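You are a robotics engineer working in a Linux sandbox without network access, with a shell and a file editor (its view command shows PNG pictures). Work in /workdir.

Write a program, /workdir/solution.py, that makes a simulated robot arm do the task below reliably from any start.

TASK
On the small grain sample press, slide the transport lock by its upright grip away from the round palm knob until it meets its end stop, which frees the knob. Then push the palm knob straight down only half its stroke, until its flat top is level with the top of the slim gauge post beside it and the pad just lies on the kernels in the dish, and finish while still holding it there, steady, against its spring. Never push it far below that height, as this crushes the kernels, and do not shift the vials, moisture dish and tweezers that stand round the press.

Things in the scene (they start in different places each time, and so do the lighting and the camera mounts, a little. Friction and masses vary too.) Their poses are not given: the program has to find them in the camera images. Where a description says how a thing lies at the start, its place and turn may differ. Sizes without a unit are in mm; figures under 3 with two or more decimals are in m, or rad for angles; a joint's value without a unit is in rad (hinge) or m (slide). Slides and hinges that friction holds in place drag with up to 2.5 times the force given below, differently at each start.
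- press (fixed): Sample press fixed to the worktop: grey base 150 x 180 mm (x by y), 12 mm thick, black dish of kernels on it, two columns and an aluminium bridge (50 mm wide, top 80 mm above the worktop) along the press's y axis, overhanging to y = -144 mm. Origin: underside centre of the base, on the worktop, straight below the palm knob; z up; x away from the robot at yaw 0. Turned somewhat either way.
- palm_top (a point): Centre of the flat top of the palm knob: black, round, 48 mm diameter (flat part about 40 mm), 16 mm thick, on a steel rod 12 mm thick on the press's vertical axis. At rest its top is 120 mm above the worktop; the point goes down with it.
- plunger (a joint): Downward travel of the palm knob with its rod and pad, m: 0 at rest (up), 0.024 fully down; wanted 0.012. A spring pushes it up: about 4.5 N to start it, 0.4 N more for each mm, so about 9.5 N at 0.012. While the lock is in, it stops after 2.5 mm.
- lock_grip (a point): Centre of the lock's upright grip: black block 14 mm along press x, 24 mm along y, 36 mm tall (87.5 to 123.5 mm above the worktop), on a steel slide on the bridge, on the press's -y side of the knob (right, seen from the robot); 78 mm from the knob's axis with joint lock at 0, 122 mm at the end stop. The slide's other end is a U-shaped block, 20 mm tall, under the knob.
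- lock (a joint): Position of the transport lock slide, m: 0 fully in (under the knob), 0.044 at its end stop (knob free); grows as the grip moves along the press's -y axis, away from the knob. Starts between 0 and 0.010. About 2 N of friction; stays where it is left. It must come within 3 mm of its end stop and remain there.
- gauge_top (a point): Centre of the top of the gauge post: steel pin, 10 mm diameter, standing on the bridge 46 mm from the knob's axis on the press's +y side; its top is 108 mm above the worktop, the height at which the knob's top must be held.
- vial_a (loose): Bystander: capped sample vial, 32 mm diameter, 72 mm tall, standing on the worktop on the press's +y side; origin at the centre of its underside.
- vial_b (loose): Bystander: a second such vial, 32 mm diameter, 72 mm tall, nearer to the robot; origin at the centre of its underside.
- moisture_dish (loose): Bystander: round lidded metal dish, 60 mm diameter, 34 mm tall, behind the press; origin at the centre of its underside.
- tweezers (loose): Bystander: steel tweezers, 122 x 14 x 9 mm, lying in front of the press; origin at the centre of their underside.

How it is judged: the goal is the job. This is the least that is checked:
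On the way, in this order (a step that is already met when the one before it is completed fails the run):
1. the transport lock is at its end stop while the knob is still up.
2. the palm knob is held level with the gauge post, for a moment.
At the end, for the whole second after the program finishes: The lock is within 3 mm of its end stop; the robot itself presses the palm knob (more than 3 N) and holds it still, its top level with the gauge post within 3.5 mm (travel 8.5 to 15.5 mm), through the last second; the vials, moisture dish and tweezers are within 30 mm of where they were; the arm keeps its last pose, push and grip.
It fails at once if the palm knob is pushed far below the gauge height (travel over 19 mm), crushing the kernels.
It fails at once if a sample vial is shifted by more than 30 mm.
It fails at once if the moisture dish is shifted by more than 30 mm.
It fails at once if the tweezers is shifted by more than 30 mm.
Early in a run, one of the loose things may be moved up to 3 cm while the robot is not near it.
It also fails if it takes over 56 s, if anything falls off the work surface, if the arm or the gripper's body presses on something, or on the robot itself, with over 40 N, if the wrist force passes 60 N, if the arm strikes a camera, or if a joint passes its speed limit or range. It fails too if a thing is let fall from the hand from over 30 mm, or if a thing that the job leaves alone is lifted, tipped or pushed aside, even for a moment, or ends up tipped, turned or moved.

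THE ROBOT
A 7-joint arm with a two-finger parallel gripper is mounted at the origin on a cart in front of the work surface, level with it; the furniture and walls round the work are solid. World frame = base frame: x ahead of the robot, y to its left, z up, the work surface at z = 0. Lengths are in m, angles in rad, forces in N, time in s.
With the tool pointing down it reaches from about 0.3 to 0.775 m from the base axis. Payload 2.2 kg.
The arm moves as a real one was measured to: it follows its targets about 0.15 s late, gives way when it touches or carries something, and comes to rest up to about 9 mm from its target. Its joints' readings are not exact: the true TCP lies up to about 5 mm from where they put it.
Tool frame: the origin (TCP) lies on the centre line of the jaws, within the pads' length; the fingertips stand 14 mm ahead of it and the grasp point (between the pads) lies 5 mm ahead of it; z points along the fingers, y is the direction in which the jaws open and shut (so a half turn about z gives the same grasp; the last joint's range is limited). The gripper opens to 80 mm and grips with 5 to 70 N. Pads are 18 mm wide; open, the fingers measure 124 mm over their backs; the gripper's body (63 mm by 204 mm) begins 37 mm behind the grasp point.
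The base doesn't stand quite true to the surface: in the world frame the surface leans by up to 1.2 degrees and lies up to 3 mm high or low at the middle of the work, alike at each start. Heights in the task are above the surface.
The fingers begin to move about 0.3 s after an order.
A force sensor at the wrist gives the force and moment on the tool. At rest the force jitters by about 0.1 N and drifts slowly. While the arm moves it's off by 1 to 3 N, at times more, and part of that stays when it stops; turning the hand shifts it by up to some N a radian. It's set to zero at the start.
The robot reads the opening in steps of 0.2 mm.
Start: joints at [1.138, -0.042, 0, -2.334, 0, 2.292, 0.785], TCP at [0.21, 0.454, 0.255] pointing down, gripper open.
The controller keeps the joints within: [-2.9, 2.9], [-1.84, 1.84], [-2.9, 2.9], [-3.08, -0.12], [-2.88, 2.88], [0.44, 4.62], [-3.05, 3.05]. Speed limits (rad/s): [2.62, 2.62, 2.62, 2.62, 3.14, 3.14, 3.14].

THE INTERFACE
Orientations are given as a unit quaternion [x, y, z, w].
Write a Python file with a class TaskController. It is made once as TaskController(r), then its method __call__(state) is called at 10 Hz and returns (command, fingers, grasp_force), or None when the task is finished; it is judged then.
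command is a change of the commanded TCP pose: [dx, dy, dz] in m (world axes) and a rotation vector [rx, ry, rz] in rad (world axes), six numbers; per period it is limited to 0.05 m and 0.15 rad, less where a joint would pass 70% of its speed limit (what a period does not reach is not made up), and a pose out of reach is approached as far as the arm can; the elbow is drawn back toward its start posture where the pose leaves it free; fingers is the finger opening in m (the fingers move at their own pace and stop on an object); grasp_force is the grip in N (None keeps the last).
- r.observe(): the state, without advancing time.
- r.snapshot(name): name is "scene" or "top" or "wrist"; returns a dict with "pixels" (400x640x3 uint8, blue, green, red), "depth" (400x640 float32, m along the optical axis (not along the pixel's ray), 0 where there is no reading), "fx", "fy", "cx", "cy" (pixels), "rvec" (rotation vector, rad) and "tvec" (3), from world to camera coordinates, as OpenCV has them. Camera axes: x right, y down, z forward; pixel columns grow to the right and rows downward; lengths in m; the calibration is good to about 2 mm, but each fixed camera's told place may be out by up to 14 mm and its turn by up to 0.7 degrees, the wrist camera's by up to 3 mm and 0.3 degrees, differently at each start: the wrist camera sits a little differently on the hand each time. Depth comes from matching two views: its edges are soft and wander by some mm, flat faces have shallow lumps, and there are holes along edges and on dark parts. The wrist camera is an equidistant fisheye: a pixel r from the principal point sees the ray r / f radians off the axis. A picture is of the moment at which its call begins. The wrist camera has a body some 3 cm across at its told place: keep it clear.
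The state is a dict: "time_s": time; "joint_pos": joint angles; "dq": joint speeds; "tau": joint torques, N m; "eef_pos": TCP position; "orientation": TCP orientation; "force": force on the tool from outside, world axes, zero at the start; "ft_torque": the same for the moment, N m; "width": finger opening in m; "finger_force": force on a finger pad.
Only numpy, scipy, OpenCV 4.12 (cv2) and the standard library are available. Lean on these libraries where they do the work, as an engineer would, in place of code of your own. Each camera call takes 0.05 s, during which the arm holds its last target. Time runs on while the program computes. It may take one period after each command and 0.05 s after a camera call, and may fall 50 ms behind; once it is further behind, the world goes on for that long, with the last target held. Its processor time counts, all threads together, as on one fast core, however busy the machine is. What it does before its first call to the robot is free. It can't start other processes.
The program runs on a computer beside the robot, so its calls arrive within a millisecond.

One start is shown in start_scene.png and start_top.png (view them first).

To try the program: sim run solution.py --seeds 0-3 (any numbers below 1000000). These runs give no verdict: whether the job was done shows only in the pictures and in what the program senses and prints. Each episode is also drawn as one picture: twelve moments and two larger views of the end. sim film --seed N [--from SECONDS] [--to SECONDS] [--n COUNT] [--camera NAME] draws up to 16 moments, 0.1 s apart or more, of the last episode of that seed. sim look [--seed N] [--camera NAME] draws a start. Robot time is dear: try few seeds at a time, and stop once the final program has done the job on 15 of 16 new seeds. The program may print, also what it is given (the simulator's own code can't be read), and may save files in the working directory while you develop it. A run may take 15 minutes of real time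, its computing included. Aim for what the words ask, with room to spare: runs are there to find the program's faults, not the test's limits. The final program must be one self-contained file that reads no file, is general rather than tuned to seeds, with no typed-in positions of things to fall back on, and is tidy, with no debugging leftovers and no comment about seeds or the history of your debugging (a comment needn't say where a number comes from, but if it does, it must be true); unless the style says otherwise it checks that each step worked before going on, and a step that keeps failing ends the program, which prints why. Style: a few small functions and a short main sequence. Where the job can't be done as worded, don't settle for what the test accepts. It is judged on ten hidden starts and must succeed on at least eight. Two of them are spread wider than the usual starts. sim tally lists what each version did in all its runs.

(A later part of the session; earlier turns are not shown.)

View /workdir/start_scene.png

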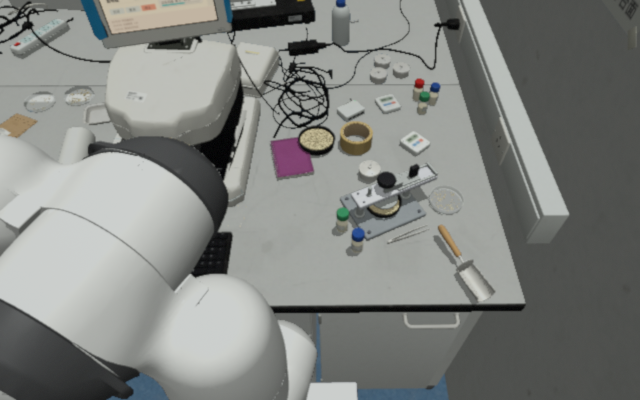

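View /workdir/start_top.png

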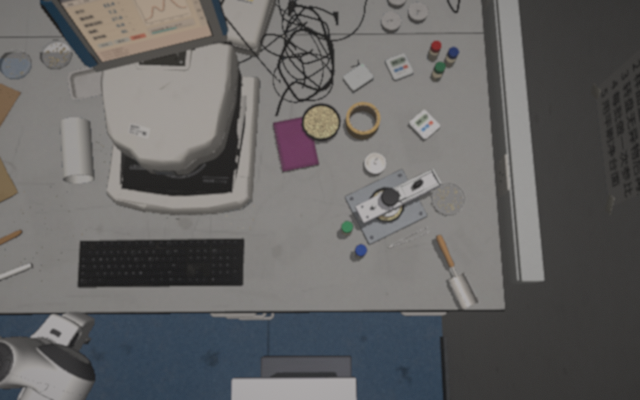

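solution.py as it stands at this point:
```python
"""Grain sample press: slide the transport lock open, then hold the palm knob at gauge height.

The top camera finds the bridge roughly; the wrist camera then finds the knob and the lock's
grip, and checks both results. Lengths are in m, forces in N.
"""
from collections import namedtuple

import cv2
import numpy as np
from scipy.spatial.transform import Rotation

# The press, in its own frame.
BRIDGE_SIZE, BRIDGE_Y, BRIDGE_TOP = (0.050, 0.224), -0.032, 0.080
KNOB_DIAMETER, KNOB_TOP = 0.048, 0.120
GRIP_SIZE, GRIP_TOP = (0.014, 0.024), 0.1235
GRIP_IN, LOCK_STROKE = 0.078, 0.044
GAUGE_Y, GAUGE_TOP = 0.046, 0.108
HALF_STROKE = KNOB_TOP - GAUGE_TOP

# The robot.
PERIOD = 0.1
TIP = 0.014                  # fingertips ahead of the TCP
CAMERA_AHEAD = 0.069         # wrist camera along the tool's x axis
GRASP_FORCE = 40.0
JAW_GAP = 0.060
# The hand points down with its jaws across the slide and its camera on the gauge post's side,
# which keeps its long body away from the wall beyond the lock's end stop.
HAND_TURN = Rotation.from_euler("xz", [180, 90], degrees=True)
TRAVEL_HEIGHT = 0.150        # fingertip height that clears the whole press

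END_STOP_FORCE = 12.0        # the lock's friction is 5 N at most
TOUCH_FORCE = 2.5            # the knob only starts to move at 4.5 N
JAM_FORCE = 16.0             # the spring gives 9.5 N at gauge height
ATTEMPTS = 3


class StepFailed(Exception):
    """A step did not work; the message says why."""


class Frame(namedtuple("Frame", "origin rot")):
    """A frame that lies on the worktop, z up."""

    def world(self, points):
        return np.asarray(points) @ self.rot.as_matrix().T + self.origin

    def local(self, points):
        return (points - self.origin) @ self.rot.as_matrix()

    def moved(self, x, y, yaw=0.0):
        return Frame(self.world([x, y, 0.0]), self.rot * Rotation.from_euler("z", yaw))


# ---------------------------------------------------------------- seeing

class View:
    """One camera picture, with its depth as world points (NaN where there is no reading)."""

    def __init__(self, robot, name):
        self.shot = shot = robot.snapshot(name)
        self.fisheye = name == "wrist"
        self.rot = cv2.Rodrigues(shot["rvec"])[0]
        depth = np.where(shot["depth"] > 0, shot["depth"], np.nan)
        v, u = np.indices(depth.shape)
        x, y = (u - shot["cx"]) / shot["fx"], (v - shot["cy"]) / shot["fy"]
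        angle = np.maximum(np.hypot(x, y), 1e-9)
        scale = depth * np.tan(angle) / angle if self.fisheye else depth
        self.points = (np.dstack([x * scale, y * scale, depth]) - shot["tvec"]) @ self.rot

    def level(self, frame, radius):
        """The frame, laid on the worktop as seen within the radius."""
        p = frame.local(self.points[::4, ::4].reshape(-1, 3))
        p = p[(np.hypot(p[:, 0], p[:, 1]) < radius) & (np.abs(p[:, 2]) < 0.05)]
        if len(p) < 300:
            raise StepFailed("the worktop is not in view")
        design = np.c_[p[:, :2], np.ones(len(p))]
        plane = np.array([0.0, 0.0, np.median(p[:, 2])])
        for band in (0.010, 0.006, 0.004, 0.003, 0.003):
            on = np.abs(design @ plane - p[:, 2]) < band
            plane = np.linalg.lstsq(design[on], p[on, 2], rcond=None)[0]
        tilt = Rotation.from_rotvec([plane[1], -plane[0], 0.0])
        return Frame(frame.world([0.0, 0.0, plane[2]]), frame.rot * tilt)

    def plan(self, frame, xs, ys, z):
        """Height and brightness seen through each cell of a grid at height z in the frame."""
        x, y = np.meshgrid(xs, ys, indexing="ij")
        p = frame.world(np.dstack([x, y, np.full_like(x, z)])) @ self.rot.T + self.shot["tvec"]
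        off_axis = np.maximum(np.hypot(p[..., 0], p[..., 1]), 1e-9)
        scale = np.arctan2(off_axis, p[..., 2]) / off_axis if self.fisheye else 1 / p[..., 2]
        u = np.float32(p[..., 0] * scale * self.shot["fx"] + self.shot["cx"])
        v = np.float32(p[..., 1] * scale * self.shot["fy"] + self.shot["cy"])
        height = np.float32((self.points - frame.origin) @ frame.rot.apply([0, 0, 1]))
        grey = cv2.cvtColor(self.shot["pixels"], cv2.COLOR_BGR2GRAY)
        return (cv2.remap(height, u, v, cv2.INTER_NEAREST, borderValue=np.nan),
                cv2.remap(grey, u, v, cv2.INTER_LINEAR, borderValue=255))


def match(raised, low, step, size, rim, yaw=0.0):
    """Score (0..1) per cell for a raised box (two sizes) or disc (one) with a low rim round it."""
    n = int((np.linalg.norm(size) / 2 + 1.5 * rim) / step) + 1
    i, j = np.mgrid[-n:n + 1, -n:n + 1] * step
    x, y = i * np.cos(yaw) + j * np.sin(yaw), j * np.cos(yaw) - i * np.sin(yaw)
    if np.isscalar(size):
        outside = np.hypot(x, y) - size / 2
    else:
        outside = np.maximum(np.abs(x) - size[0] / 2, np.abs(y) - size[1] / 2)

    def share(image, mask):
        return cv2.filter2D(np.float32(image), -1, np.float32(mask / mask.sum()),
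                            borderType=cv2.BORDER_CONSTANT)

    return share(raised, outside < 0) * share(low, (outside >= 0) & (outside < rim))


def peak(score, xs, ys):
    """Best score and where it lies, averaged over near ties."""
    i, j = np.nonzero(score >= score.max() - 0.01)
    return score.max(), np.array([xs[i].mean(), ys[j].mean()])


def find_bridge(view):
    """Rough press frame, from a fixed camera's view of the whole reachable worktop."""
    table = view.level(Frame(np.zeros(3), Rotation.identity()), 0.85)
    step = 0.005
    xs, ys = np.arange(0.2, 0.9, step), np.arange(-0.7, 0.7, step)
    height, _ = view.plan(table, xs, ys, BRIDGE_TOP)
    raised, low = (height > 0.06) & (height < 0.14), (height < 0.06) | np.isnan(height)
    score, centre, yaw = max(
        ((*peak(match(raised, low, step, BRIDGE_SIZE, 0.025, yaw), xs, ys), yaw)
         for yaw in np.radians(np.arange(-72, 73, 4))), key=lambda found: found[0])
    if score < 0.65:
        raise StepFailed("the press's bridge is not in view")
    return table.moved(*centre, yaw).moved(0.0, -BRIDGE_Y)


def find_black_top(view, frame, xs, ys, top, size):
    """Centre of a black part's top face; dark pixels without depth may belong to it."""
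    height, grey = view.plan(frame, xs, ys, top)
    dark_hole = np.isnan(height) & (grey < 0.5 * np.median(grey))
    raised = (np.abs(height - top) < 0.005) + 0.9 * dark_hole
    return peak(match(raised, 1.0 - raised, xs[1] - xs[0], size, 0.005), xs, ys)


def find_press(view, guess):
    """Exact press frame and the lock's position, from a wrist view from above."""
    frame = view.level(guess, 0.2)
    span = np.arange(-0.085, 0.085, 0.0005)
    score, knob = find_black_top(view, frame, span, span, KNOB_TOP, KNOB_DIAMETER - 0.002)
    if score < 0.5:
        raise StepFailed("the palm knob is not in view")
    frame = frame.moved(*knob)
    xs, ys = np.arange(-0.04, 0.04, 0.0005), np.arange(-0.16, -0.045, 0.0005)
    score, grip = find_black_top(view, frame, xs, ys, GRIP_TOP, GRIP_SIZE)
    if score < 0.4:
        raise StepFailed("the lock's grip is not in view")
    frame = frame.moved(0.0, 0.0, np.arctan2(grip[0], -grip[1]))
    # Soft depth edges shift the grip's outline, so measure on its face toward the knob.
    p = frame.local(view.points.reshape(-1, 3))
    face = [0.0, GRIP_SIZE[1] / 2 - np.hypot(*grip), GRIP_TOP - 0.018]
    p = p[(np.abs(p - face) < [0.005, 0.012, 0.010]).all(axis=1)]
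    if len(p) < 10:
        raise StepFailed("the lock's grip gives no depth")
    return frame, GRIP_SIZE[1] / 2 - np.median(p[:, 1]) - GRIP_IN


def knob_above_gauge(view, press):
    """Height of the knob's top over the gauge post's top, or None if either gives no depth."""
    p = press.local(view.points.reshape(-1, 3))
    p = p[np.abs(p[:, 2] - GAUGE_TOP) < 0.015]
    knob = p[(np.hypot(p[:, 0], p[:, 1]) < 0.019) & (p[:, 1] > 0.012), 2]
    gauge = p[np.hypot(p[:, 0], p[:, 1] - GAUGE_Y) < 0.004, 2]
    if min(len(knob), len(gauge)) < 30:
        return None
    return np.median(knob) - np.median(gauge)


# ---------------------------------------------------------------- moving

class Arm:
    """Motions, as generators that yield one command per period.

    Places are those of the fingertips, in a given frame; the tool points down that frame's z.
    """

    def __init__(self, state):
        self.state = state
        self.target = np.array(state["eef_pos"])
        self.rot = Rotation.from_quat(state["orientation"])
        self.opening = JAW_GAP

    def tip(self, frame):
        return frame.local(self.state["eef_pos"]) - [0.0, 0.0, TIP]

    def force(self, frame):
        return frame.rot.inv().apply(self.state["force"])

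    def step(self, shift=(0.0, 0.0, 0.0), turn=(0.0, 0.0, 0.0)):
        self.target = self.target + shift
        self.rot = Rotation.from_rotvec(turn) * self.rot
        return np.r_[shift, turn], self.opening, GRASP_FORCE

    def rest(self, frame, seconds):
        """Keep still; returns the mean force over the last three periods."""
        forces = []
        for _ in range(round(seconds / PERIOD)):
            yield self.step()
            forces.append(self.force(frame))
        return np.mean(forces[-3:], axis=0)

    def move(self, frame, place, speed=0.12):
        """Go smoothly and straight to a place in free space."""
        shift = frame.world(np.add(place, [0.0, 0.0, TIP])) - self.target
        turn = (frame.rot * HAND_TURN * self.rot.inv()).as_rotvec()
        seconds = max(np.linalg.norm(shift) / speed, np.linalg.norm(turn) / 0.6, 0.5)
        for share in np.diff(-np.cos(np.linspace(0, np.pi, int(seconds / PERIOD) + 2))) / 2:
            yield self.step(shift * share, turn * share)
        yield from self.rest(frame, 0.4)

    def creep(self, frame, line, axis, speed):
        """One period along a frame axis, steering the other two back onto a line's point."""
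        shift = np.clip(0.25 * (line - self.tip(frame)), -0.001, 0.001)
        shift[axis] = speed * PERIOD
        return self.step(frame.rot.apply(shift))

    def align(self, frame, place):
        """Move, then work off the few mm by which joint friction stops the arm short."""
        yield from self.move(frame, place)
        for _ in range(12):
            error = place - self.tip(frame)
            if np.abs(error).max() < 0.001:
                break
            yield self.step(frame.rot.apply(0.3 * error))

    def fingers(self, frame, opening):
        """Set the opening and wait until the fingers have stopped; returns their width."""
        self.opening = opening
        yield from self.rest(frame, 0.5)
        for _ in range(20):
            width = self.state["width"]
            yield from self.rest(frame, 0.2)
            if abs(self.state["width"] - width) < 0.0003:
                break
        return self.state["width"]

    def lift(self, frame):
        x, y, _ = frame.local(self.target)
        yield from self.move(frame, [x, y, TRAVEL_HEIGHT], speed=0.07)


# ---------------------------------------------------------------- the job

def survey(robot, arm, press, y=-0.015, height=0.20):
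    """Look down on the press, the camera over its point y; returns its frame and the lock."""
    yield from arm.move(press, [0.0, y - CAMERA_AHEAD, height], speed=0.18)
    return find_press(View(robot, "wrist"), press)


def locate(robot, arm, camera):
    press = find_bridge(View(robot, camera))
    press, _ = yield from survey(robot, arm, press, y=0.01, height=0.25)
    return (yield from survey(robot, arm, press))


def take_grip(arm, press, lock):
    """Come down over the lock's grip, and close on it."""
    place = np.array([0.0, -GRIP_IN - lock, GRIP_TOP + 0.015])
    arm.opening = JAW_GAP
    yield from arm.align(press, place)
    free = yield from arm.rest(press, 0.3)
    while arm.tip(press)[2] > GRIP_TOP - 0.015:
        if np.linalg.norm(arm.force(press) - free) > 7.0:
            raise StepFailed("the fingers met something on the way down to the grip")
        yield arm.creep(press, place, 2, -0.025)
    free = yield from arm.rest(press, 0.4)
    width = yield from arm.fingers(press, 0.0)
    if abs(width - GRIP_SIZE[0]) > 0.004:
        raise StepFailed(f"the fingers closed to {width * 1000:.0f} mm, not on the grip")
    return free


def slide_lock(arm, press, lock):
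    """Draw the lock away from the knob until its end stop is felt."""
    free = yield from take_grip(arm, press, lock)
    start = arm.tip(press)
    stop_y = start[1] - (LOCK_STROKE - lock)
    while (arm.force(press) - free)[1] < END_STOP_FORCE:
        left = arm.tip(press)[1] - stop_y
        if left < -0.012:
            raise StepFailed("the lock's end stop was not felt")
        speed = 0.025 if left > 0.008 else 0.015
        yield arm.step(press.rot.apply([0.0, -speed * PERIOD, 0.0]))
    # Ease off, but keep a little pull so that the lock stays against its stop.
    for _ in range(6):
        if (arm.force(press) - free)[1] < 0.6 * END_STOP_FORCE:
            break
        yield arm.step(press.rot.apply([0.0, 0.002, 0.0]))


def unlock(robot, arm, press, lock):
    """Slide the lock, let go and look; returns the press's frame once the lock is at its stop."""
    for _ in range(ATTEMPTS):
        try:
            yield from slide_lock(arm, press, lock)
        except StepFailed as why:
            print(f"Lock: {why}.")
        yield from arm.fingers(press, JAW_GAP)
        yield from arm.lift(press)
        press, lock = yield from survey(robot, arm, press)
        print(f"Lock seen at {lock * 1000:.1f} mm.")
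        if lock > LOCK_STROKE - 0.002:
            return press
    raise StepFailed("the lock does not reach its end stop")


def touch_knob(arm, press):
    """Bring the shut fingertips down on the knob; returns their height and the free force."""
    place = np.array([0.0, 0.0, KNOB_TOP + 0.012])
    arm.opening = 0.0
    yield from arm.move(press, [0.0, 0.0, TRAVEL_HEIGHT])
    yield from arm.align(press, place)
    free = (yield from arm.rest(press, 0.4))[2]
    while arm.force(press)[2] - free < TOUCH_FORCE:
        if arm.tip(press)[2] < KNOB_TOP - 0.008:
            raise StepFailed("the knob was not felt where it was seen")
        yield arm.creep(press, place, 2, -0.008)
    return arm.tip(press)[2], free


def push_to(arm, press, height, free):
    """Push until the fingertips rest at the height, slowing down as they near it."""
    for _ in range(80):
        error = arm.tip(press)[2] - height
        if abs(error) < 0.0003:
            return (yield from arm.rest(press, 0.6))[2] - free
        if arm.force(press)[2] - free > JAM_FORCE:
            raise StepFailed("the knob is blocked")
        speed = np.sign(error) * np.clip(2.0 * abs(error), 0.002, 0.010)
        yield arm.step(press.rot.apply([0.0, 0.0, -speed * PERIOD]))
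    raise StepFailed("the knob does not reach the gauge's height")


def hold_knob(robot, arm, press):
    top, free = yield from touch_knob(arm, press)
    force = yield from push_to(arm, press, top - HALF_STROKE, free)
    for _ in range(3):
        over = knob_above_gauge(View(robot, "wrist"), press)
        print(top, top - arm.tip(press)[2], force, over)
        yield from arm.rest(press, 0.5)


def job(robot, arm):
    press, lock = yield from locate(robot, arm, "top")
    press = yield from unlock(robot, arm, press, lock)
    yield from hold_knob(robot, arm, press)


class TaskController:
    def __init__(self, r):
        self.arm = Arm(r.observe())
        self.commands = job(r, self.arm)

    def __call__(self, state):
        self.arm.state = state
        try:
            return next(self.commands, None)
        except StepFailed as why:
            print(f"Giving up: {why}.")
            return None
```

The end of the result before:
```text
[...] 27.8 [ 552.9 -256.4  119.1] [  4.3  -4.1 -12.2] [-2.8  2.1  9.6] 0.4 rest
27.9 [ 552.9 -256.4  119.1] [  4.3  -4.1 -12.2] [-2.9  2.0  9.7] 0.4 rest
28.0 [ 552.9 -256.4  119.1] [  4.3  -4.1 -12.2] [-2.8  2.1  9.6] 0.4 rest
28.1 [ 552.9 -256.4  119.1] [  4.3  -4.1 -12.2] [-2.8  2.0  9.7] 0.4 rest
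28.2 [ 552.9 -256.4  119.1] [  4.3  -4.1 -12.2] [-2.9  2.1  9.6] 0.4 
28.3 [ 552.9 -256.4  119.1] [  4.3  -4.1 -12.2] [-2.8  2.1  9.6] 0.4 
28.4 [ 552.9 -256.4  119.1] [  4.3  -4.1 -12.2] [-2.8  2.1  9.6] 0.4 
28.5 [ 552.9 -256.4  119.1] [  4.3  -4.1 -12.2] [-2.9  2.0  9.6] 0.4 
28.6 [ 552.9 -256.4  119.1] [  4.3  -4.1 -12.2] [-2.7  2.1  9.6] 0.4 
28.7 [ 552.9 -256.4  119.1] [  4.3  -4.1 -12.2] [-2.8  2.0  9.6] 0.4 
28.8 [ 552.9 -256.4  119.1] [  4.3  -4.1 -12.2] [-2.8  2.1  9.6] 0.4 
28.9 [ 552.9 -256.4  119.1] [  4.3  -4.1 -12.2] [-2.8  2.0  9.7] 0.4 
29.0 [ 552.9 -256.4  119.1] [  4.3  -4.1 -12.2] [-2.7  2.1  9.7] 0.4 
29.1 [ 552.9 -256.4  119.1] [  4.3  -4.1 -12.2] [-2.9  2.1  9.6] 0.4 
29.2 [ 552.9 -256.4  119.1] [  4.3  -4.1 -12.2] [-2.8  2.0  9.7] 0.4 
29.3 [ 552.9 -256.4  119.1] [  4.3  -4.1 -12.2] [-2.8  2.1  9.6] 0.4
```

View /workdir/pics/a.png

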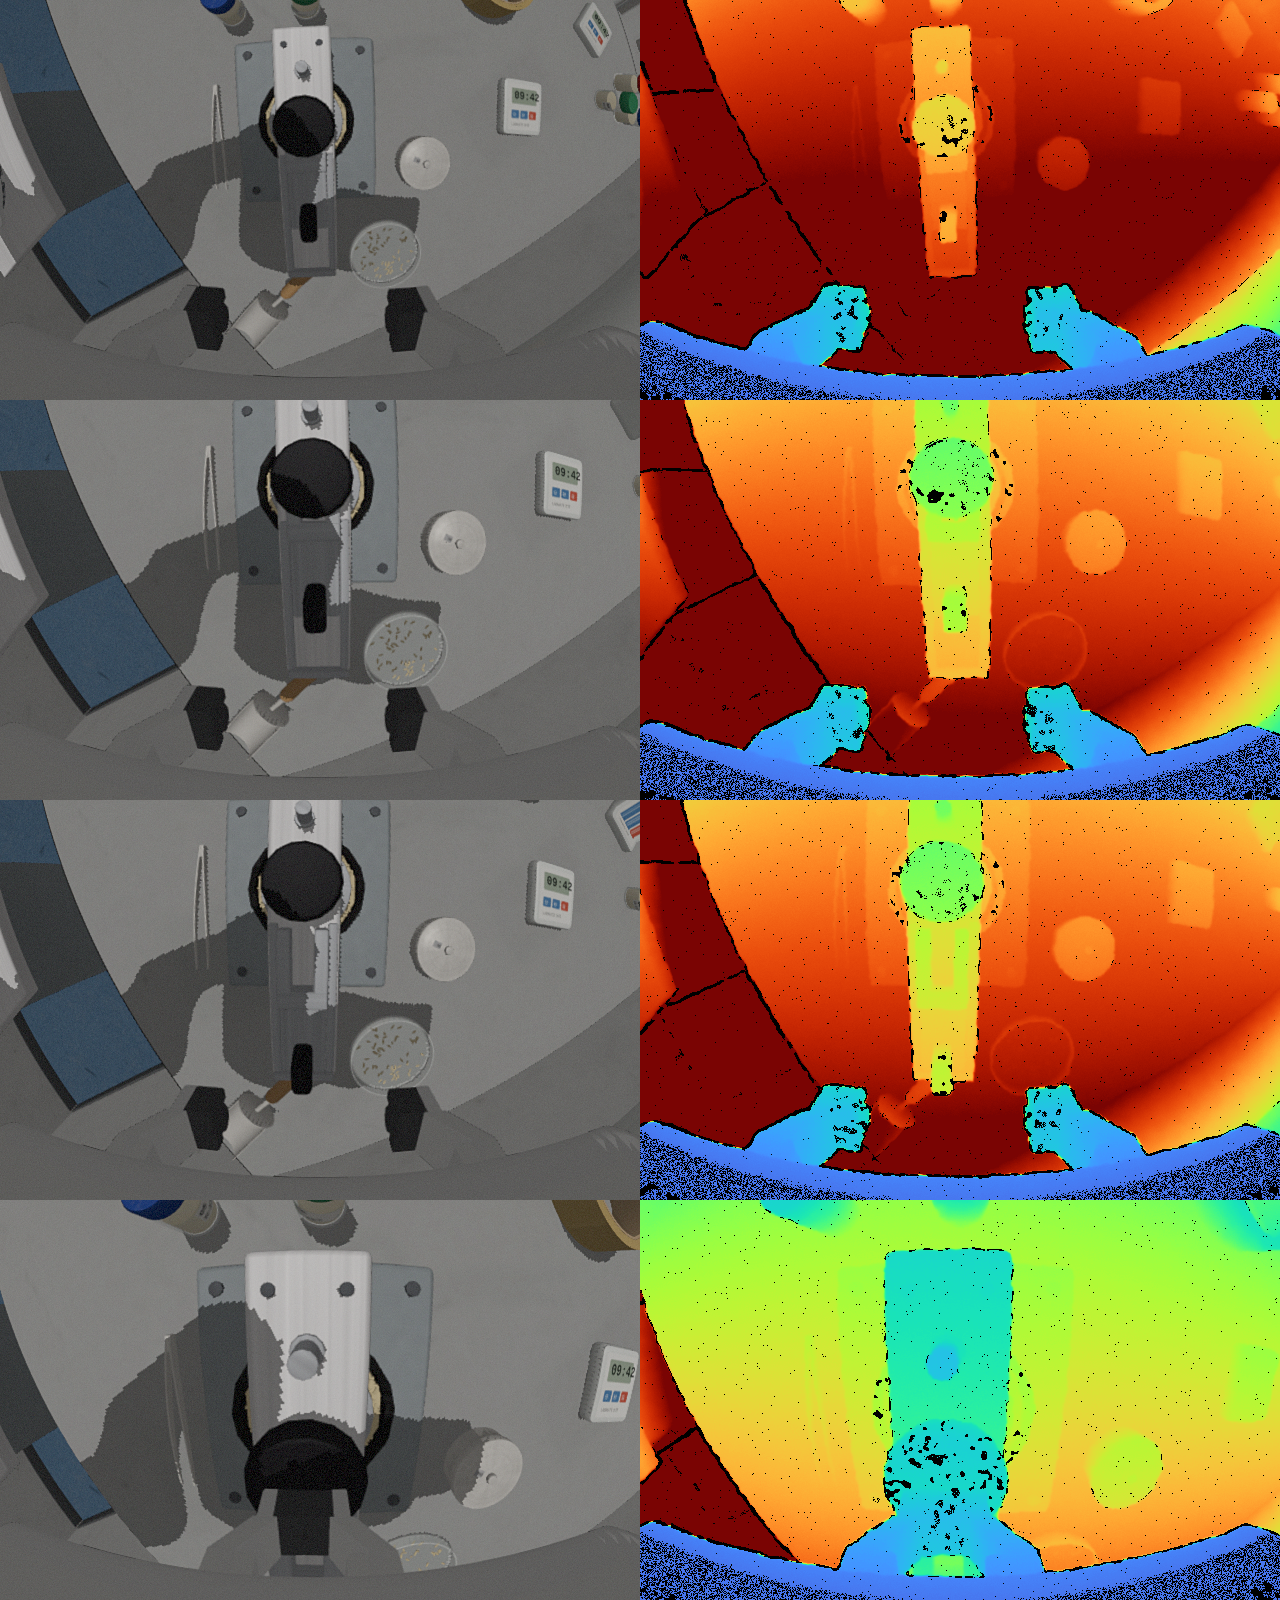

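```bash
cd /workdir; python3 - <<'E'
s=open('solution.py').read()
def rep(a,b):
    global s
    assert s.count(a)==1,a
    s=s.replace(a,b)
rep('''The top camera finds the bridge roughly; the wrist camera then finds the knob and the lock's
grip, and checks both results. Lengths are in m, forces in N.''','''A fixed camera finds the bridge roughly and the wrist camera finds the knob and the lock's grip.
The end stop and the knob's top are found by touch, and the wrist camera checks both results.
Lengths are in m, forces in N.''')
rep('''JAM_FORCE = 16.0             # the spring gives 9.5 N at gauge height
''','''HOLD_FORCES = (5.5, 14.0)    # the spring gives about 9.5 N at gauge height
LEVEL_TOLERANCE = 0.0012
''')
rep("score < 0.65","score < 0.6")
rep('''    """Height of the knob's top over the gauge post's top, or None if either gives no depth."""''','''    """Height of the knob's top, on the camera's side of the fingers, over the gauge post's."""''')
rep('''        return None
    return np.median(knob)''','''        raise StepFailed("the knob and the gauge post are not both in view")
    return np.median(knob)''')
rep('''    def creep(self, frame, line, axis, speed):
        """One period along a frame axis, steering the other two back onto a line's point."""
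        shift = np.clip(0.25 * (line - self.tip(frame)), -0.001, 0.001)
        shift[axis] = speed * PERIOD
        return self.step(frame.rot.apply(shift))
''','''    def sink(self, frame, place, speed):
        """One period downward, steering back onto the vertical through a place."""
        x, y, _ = np.clip(0.25 * (place - self.tip(frame)), -0.001, 0.001)
        return self.step(frame.rot.apply([x, y, -speed * PERIOD]))
''')
rep("arm.creep(press, place, 2, -0.025)","arm.sink(press, place, 0.025)")
rep('''    def lift(self, frame):
''','''    def lift(self, frame):
        """Rise straight up, clear of the press."""
''')
rep('''    return find_press(View(robot, "wrist"), press)


def locate(robot, arm, camera):
    press = find_bridge(View(robot, camera))
''','''    return look(robot, ["wrist"] * ATTEMPTS, find_press, press)


def locate(robot, arm):
    """Find the press, from far and then from near; returns its frame and the lock's position."""
    press = look(robot, ["top", "scene", "top"], find_bridge)
''')
rep('''# ---------------------------------------------------------------- moving
''','''def look(robot, cameras, measure, *args):
    """The measurement from the first of the cameras' pictures that allows it."""
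    for camera in cameras:
        try:
            return measure(View(robot, camera), *args)
        except StepFailed as why:
            failure = why
    raise failure


# ---------------------------------------------------------------- moving
''')
rep('"""Come down over the lock\'s grip, and close on it."""','"""Come down over the lock\'s grip and close on it; returns the force read when free."""')
a=s.index('def touch_knob'); b=s.index('class TaskController')
s=s[:a]+'''def touch_knob(arm, press):
    """Bring the shut fingertips down on the knob; returns their height and the free force."""
    place = np.array([0.0, 0.0, KNOB_TOP + 0.012])
    arm.opening = 0.0
    yield from arm.move(press, [0.0, 0.0, TRAVEL_HEIGHT])
    yield from arm.align(press, place)
    free = (yield from arm.rest(press, 0.4))[2]
    for _ in range(80):
        yield arm.sink(press, place, 0.008)
        if arm.force(press)[2] - free > TOUCH_FORCE:
            # The sensor errs while the arm moves, so the touch must last at rest.
            if (yield from arm.rest(press, 0.4))[2] - free > 0.7 * TOUCH_FORCE:
                return arm.tip(press)[2], free
        if arm.tip(press)[2] < KNOB_TOP - 0.008:
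            break
    raise StepFailed("the knob was not felt where it was seen")


def push_to(arm, press, height, free):
    """Push until the fingertips rest at the height, slowing near it; returns the force held."""
    for _ in range(70):
        error = arm.tip(press)[2] - height
        if abs(error) < 0.0003:
            return (yield from arm.rest(press, 0.6))[2] - free
        if error > 0 and arm.force(press)[2] - free > HOLD_FORCES[1]:
            raise StepFailed("the knob is blocked")
        speed = np.sign(error) * np.clip(2.0 * abs(error), 0.003, 0.010)
        yield arm.step(press.rot.apply([0.0, 0.0, -speed * PERIOD]))
    raise StepFailed("the knob does not reach the gauge's height")


def level_knob(robot, arm, press):
    """Push the knob half its stroke from first touch, and trim until it is seen level."""
    top, free = yield from touch_knob(arm, press)
    height = top - HALF_STROKE
    for _ in range(ATTEMPTS):
        force = yield from push_to(arm, press, height, free)
        over = look(robot, ["wrist"] * ATTEMPTS, knob_above_gauge, press)
        print(f"Knob pushed {(top - arm.tip(press)[2]) * 1000:.1f} mm with {force:.1f} N, "
              f"seen {over * 1000:+.1f} mm from the gauge's top.")
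        if abs(over) < LEVEL_TOLERANCE and HOLD_FORCES[0] < force < HOLD_FORCES[1]:
            return
        height = max(arm.tip(press)[2] - over, top - HALF_STROKE - 0.003)
    raise StepFailed("touch and sight do not agree that the knob is level")


def hold_knob(robot, arm, press):
    """End with the knob held level; after a failed try, let it up again."""
    for _ in range(ATTEMPTS):
        try:
            return (yield from level_knob(robot, arm, press))
        except StepFailed as why:
            print(f"Knob: {why}.")
        yield from arm.lift(press)
    raise StepFailed("the knob cannot be held level with the gauge post")


def job(robot, arm):
    press, lock = yield from locate(robot, arm)
    press = yield from unlock(robot, arm, press, lock)
    yield from hold_knob(robot, arm, press)
    yield from arm.rest(press, 1.0)
    print("Done: the lock is at its end stop and the knob is held at gauge height.")


'''+s[b:]
open('solution.py','w').write(s)
E
sim run solution.py --seeds 100-103
```

```text
seed 100: ran (28.28 s, 0.13 s of it while the program computed)
  peaks (forces smoothed over 0.04 s; joint_speed as a share of its limit): {'wrist_N': 17.45, 'joint_speed': 0.17}
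  printed:
    Lock seen at 44.1 mm.
    Knob pushed 12.1 mm with 9.3 N, seen +0.2 mm from the gauge's top.
    Done: the lock is at its end stop and the knob is held at gauge height.
seed 101: ran (28.75 s, 0.2 s of it while the program computed)
  peaks (forces smoothed over 0.04 s; joint_speed as a share of its limit): {'wrist_N': 13.82, 'joint_speed': 0.26}
  printed:
    Lock seen at 44.3 mm.
    Knob pushed 12.1 mm with 9.5 N, seen +0.4 mm from the gauge's top.
    Done: the lock is at its end stop and the knob is held at gauge height.
seed 102: ran (27.97 s, 0.12 s of it while the program computed)
  peaks (forces smoothed over 0.04 s; joint_speed as a share of its limit): {'wrist_N': 13.27, 'joint_speed': 0.25}
  printed:
    Lock seen at 44.0 mm.
    Knob pushed 12.1 mm with 9.7 N, seen +0.2 mm from the gauge's top.
    Done: the lock is at its end stop and the knob is held at gauge height.
seed 103: ran (28.59 s, 0.14 s of it while the program computed)
  peaks (forces smoothed over 0.04 s; joint_speed as a share of its limit): {'wrist_N': 14.34, 'joint_speed': 0.34}
  printed:
    Lock seen at 44.1 mm.
    Knob pushed 12.1 mm with 9.5 N, seen +0.2 mm from the gauge's top.
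    Done: the lock is at its end stop and the knob is held at gauge height.
seed 100 drawn, picture: /workdir/pics/film_11_100.png
seed 101 drawn, picture: /workdir/pics/film_11_101.png
seed 102 drawn, picture: /workdir/pics/film_11_102.png
seed 103 drawn, picture: /workdir/pics/film_11_103.png
4 run
```

View /workdir/pics/film_11_100.png

```bash
cd /workdir; sim film --seed 100 --from 8 --to 27 --n 16 --camera wrist
```

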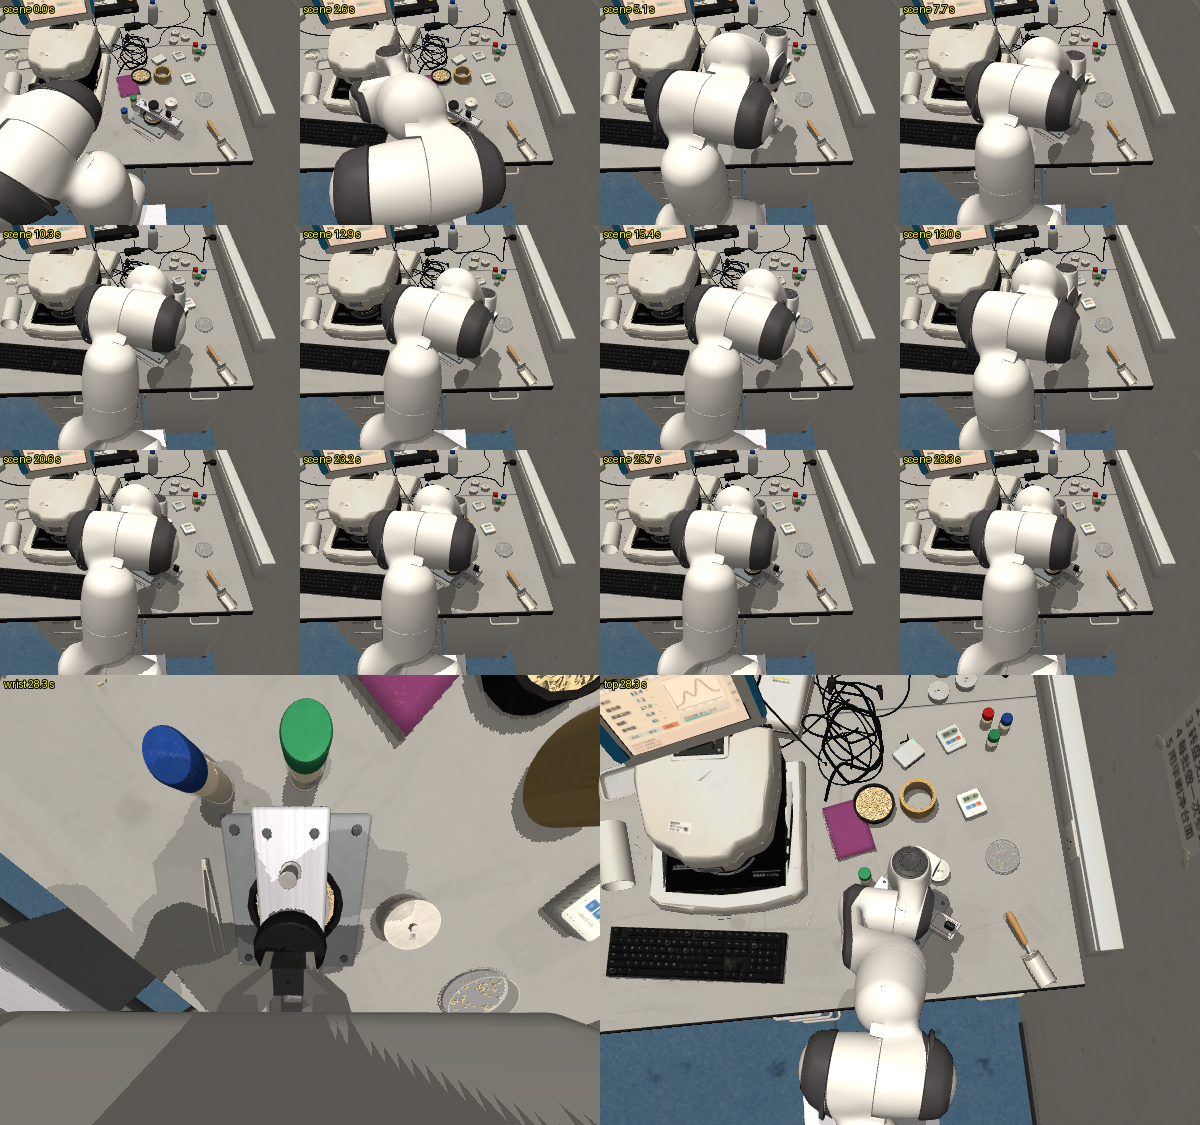

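```text
picture: /workdir/pics/part_0_100.png
```

View /workdir/pics/part_0_100.png

```bash
cd /workdir; sed -n 1,45p solution.py; sed -n '/^# -* the job/,/^def touch_knob/p' solution.py; awk 'length>100' solution.py
```

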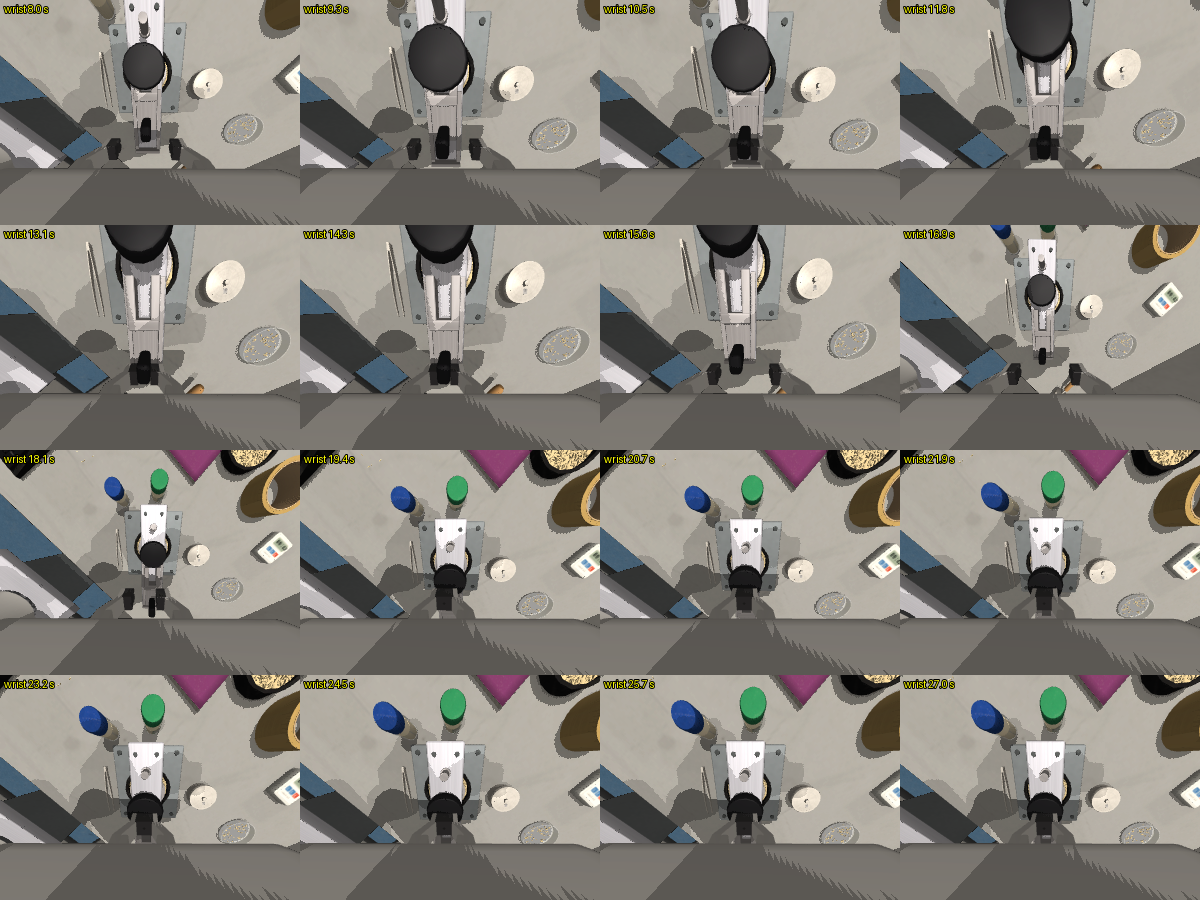

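```text
"""Grain sample press: slide the transport lock open, then hold the palm knob at gauge height.

A fixed camera finds the bridge roughly and the wrist camera finds the knob and the lock's grip.
The end stop and the knob's top are found by touch, and the wrist camera checks both results.
Lengths are in m, forces in N.
"""
from collections import namedtuple

import cv2
import numpy as np
from scipy.spatial.transform import Rotation

# The press, in its own frame.
BRIDGE_SIZE, BRIDGE_Y, BRIDGE_TOP = (0.050, 0.224), -0.032, 0.080
KNOB_DIAMETER, KNOB_TOP = 0.048, 0.120
GRIP_SIZE, GRIP_TOP = (0.014, 0.024), 0.1235
GRIP_IN, LOCK_STROKE = 0.078, 0.044
GAUGE_Y, GAUGE_TOP = 0.046, 0.108
HALF_STROKE = KNOB_TOP - GAUGE_TOP

# The robot.
PERIOD = 0.1
TIP = 0.014                  # fingertips ahead of the TCP
CAMERA_AHEAD = 0.069         # wrist camera along the tool's x axis
GRASP_FORCE = 40.0
JAW_GAP = 0.060
# The hand points down with its jaws across the slide and its camera on the gauge post's side,
# which keeps its long body away from the wall beyond the lock's end stop.
HAND_TURN = Rotation.from_euler("xz", [180, 90], degrees=True)
TRAVEL_HEIGHT = 0.150        # fingertip height that clears the whole press

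END_STOP_FORCE = 12.0        # the lock's friction is 5 N at most
TOUCH_FORCE = 2.5            # the knob only starts to move at 4.5 N
HOLD_FORCES = (5.5, 14.0)    # the spring gives about 9.5 N at gauge height
LEVEL_TOLERANCE = 0.0012
ATTEMPTS = 3


class StepFailed(Exception):
    """A step did not work; the message says why."""


class Frame(namedtuple("Frame", "origin rot")):
    """A frame that lies on the worktop, z up."""

# ---------------------------------------------------------------- the job

def survey(robot, arm, press, y=-0.015, height=0.20):
    """Look down on the press, the camera over its point y; returns its frame and the lock."""
    yield from arm.move(press, [0.0, y - CAMERA_AHEAD, height], speed=0.18)
    return look(robot, ["wrist"] * ATTEMPTS, find_press, press)


def locate(robot, arm):
    """Find the press, from far and then from near; returns its frame and the lock's position."""
    press = look(robot, ["top", "scene", "top"], find_bridge)
    press, _ = yield from survey(robot, arm, press, y=0.01, height=0.25)
    return (yield from survey(robot, arm, press))


def take_grip(arm, press, lock):
    """Come down over the lock's grip and close on it; returns the force read when free."""
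    place = np.array([0.0, -GRIP_IN - lock, GRIP_TOP + 0.015])
    arm.opening = JAW_GAP
    yield from arm.align(press, place)
    free = yield from arm.rest(press, 0.3)
    while arm.tip(press)[2] > GRIP_TOP - 0.015:
        if np.linalg.norm(arm.force(press) - free) > 7.0:
            raise StepFailed("the fingers met something on the way down to the grip")
        yield arm.sink(press, place, 0.025)
    free = yield from arm.rest(press, 0.4)
    width = yield from arm.fingers(press, 0.0)
    if abs(width - GRIP_SIZE[0]) > 0.004:
        raise StepFailed(f"the fingers closed to {width * 1000:.0f} mm, not on the grip")
    return free


def slide_lock(arm, press, lock):
    """Draw the lock away from the knob until its end stop is felt."""
    free = yield from take_grip(arm, press, lock)
    start = arm.tip(press)
    stop_y = start[1] - (LOCK_STROKE - lock)
    while (arm.force(press) - free)[1] < END_STOP_FORCE:
        left = arm.tip(press)[1] - stop_y
        if left < -0.012:
            raise StepFailed("the lock's end stop was not felt")
        speed = 0.025 if left > 0.008 else 0.015
        yield arm.step(press.rot.apply([0.0, -speed * PERIOD, 0.0]))
    # Ease off, but keep a little pull so that the lock stays against its stop.
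    for _ in range(6):
        if (arm.force(press) - free)[1] < 0.6 * END_STOP_FORCE:
            break
        yield arm.step(press.rot.apply([0.0, 0.002, 0.0]))


def unlock(robot, arm, press, lock):
    """Slide the lock, let go and look; returns the press's frame once the lock is at its stop."""
    for _ in range(ATTEMPTS):
        try:
            yield from slide_lock(arm, press, lock)
        except StepFailed as why:
            print(f"Lock: {why}.")
        yield from arm.fingers(press, JAW_GAP)
        yield from arm.lift(press)
        press, lock = yield from survey(robot, arm, press)
        print(f"Lock seen at {lock * 1000:.1f} mm.")
        if lock > LOCK_STROKE - 0.002:
            return press
    raise StepFailed("the lock does not reach its end stop")


def touch_knob(arm, press):
```

```bash
cd /workdir; sim run solution.py --seeds 104-109 | grep -v drawn
```

```text
seed 104: ran (27.71 s, 0.16 s of it while the program computed)
  peaks (forces smoothed over 0.04 s; joint_speed as a share of its limit): {'wrist_N': 16.42, 'joint_speed': 0.2}
  printed:
    Lock seen at 44.0 mm.
    Knob pushed 12.2 mm with 9.8 N, seen +0.1 mm from the gauge's top.
    Done: the lock is at its end stop and the knob is held at gauge height.
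seed 105: ran (28.29 s, 0.14 s of it while the program computed)
  peaks (forces smoothed over 0.04 s; joint_speed as a share of its limit): {'wrist_N': 17.41, 'joint_speed': 0.22}
  printed:
    Lock seen at 44.0 mm.
    Knob pushed 12.2 mm with 9.9 N, seen +0.1 mm from the gauge's top.
    Done: the lock is at its end stop and the knob is held at gauge height.
seed 106: ran (28.48 s, 0.13 s of it while the program computed)
  peaks (forces smoothed over 0.04 s; joint_speed as a share of its limit): {'wrist_N': 13.25, 'joint_speed': 0.25}
  printed:
    Lock seen at 43.5 mm.
    Knob pushed 12.2 mm with 9.8 N, seen +0.0 mm from the gauge's top.
    Done: the lock is at its end stop and the knob is held at gauge height.
seed 107: ran (28.7 s, 0.15 s of it while the program computed)
  peaks (forces smoothed over 0.04 s; joint_speed as a share of its limit): {'wrist_N': 14.2, 'joint_speed': 0.23}
  printed:
    Lock seen at 44.1 mm.
    Knob pushed 12.2 mm with 9.3 N, seen -0.0 mm from the gauge's top.
    Done: the lock is at its end stop and the knob is held at gauge height.
seed 108: ran (27.27 s, 0.12 s of it while the program computed)
  peaks (forces smoothed over 0.04 s; joint_speed as a share of its limit): {'wrist_N': 16.86, 'joint_speed': 0.19}
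  printed:
    Lock seen at 44.5 mm.
    Knob pushed 12.1 mm with 9.5 N, seen +0.2 mm from the gauge's top.
    Done: the lock is at its end stop and the knob is held at gauge height.
seed 109: ran (28.49 s, 0.14 s of it while the program computed)
  peaks (forces smoothed over 0.04 s; joint_speed as a share of its limit): {'wrist_N': 18.39, 'joint_speed': 0.2}
  printed:
    Lock seen at 43.7 mm.
    Knob pushed 12.2 mm with 9.6 N, seen +0.1 mm from the gauge's top.
    Done: the lock is at its end stop and the knob is held at gauge height.
6 run
```

```bash
cd /workdir; sim run solution.py --seeds 110-115 | grep -v drawn; sim tally; python3 - <<'E'
import cv2,glob,numpy as np
im=[cv2.imread(glob.glob('pics/film_*_%d.png'%s)[0]) for s in range(100,116)]
t=[cv2.resize(i[675:],None,fx=.5,fy=.5,interpolation=cv2.INTER_AREA) for i in im]+[None]*2
t[16]=t[17]=t[0]*0
cv2.imwrite('pics/ends.png',np.vstack([np.hstack(t[k:k+3]) for k in range(0,18,3)]))
E
```

View /workdir/pics/ends.png

```text
seed 110: ran (28.72 s, 0.17 s of it while the program computed)
  peaks (forces smoothed over 0.04 s; joint_speed as a share of its limit): {'wrist_N': 14.27, 'joint_speed': 0.28}
  printed:
    Lock seen at 44.0 mm.
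    Knob pushed 12.2 mm with 9.7 N, seen +0.1 mm from the gauge's top.
    Done: the lock is at its end stop and the knob is held at gauge height.
seed 111: ran (28.51 s, 0.16 s of it while the program computed)
  peaks (forces smoothed over 0.04 s; joint_speed as a share of its limit): {'wrist_N': 13.21, 'joint_speed': 0.3}
  printed:
    Lock seen at 43.5 mm.
    Knob pushed 12.1 mm with 9.6 N, seen +0.1 mm from the gauge's top.
    Done: the lock is at its end stop and the knob is held at gauge height.
seed 112: ran (28.48 s, 0.13 s of it while the program computed)
  peaks (forces smoothed over 0.04 s; joint_speed as a share of its limit): {'wrist_N': 13.7, 'joint_speed': 0.22}
  printed:
    Lock seen at 43.6 mm.
    Knob pushed 12.1 mm with 9.6 N, seen +0.3 mm from the gauge's top.
    Done: the lock is at its end stop and the knob is held at gauge height.
seed 113: ran (28.18 s, 0.13 s of it while the program computed)
  peaks (forces smoothed over 0.04 s; joint_speed as a share of its limit): {'wrist_N': 13.06, 'joint_speed': 0.29}
  printed:
    Lock seen at 44.0 mm.
    Knob pushed 12.1 mm with 9.6 N, seen +0.4 mm from the gauge's top.
    Done: the lock is at its end stop and the knob is held at gauge height.
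seed 114: ran (28.65 s, 0.1 s of it while the program computed)
  peaks (forces smoothed over 0.04 s; joint_speed as a share of its limit): {'wrist_N': 14.21, 'joint_speed': 0.25}
  printed:
    Lock seen at 44.0 mm.
    Knob pushed 12.1 mm with 9.7 N, seen +0.2 mm from the gauge's top.
    Done: the lock is at its end stop and the knob is held at gauge height.
seed 115: ran (28.04 s, 0.09 s of it while the program computed)
  peaks (forces smoothed over 0.04 s; joint_speed as a share of its limit): {'wrist_N': 13.72, 'joint_speed': 0.3}
  printed:
    Lock seen at 43.1 mm.
    Knob pushed 12.2 mm with 9.5 N, seen +0.1 mm from the gauge's top.
    Done: the lock is at its end stop and the knob is held at gauge height.
6 run
version 1, dev/grab.py: 3 runs, on seeds 0-2; peak wrist force 0 N, highest fall 0 mm, largest shift of a thing to be left alone 0 mm
version 2, dev/ex1.py: 2 runs, on seeds 0-1; peak wrist force 1 N, highest fall 0 mm, largest shift of a thing to be left alone 0 mm
version 3, dev/logged.py: 1 runs, on seeds 9; peak wrist force 14 N, highest fall 0 mm, largest shift of a thing to be left alone 0 mm
version 4, dev/logged.py: 1 runs, on seeds 0; peak wrist force 13 N, highest fall 0 mm, largest shift of a thing to be left alone 0 mm
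version 5, solution.py as it stands: 16 runs, on seeds 100-115; peak wrist force 18 N, highest fall 0 mm, largest shift of a thing to be left alone 0 mm
```

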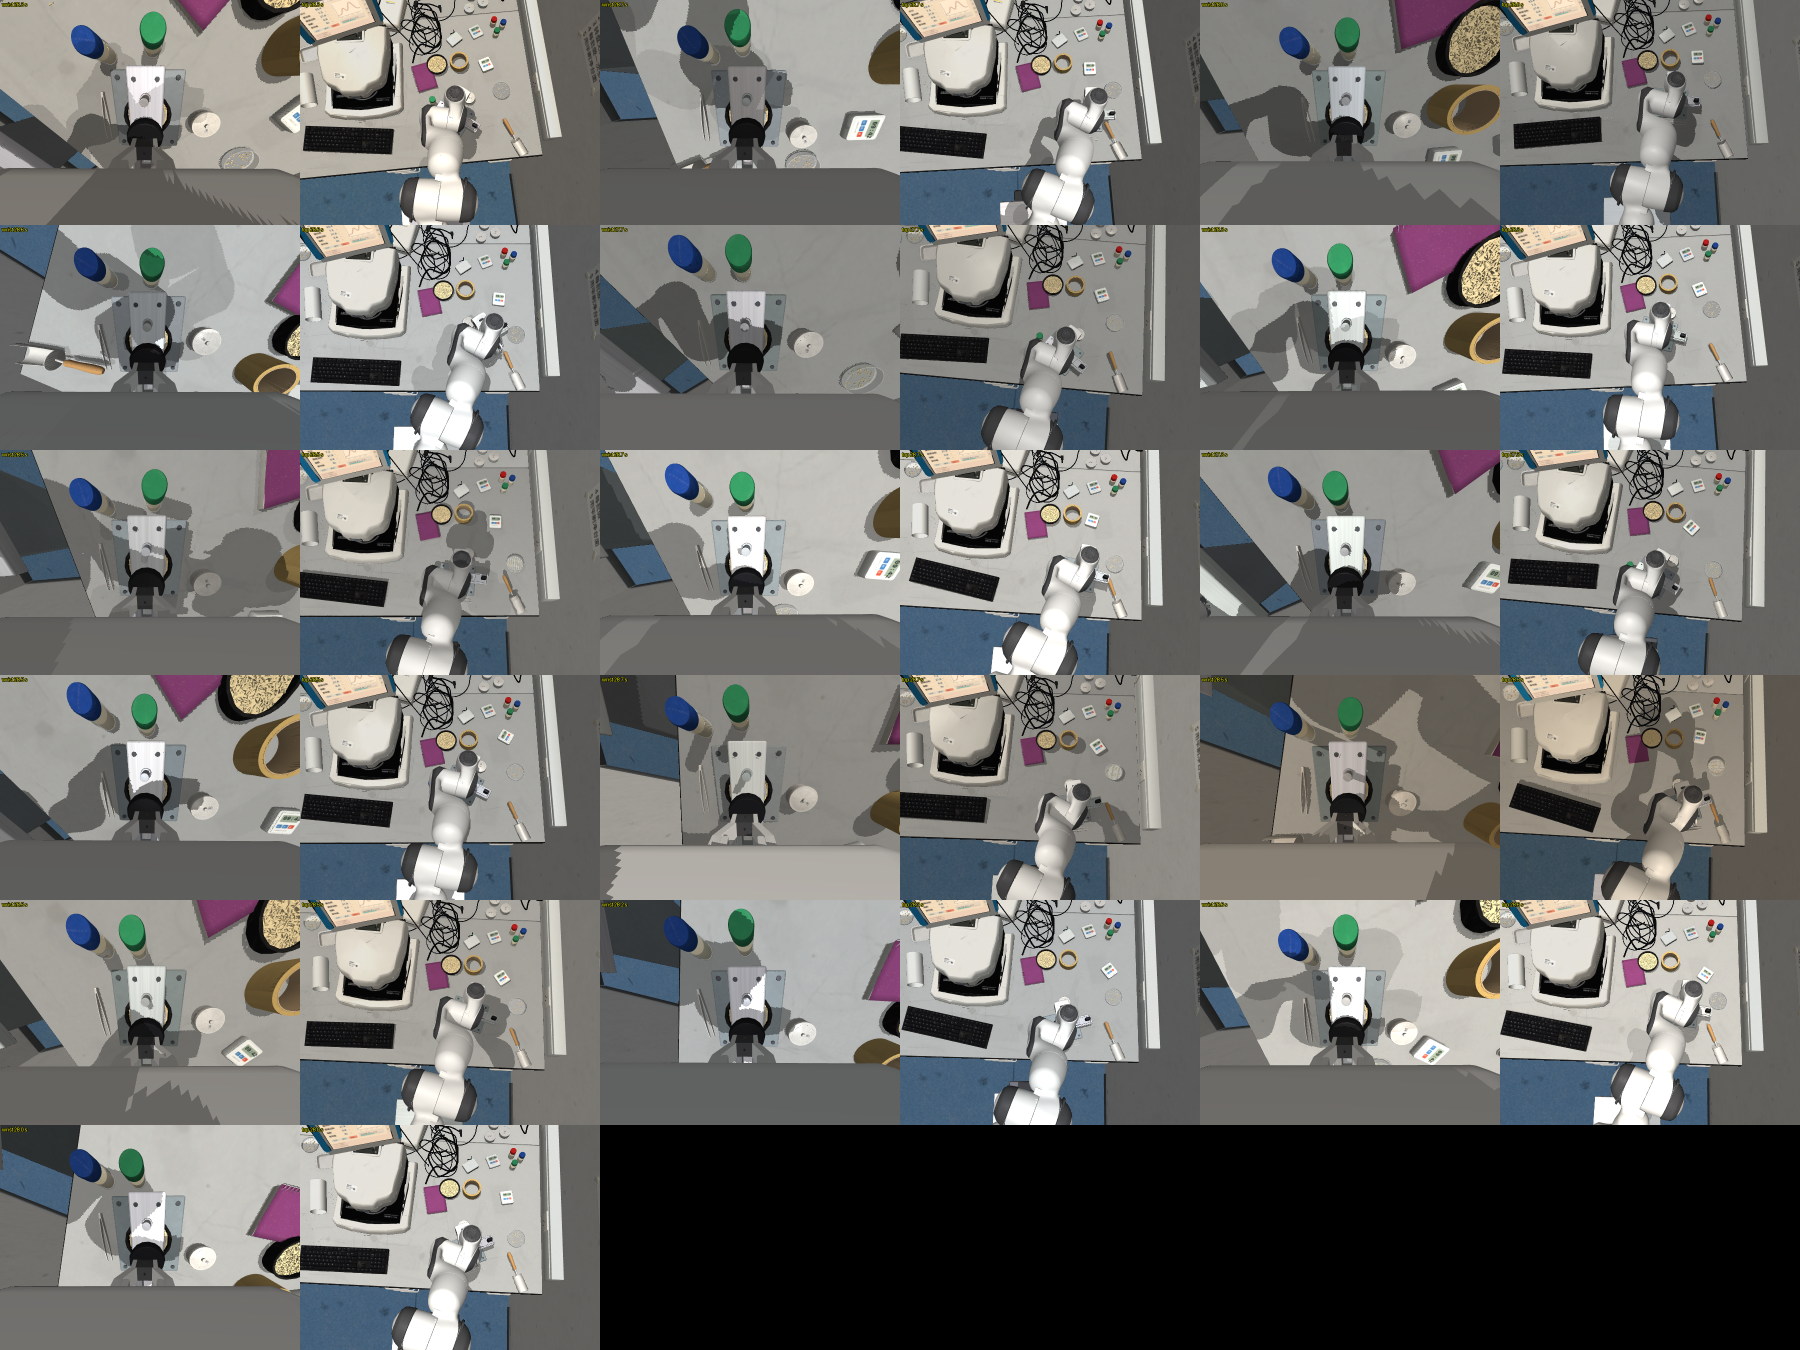

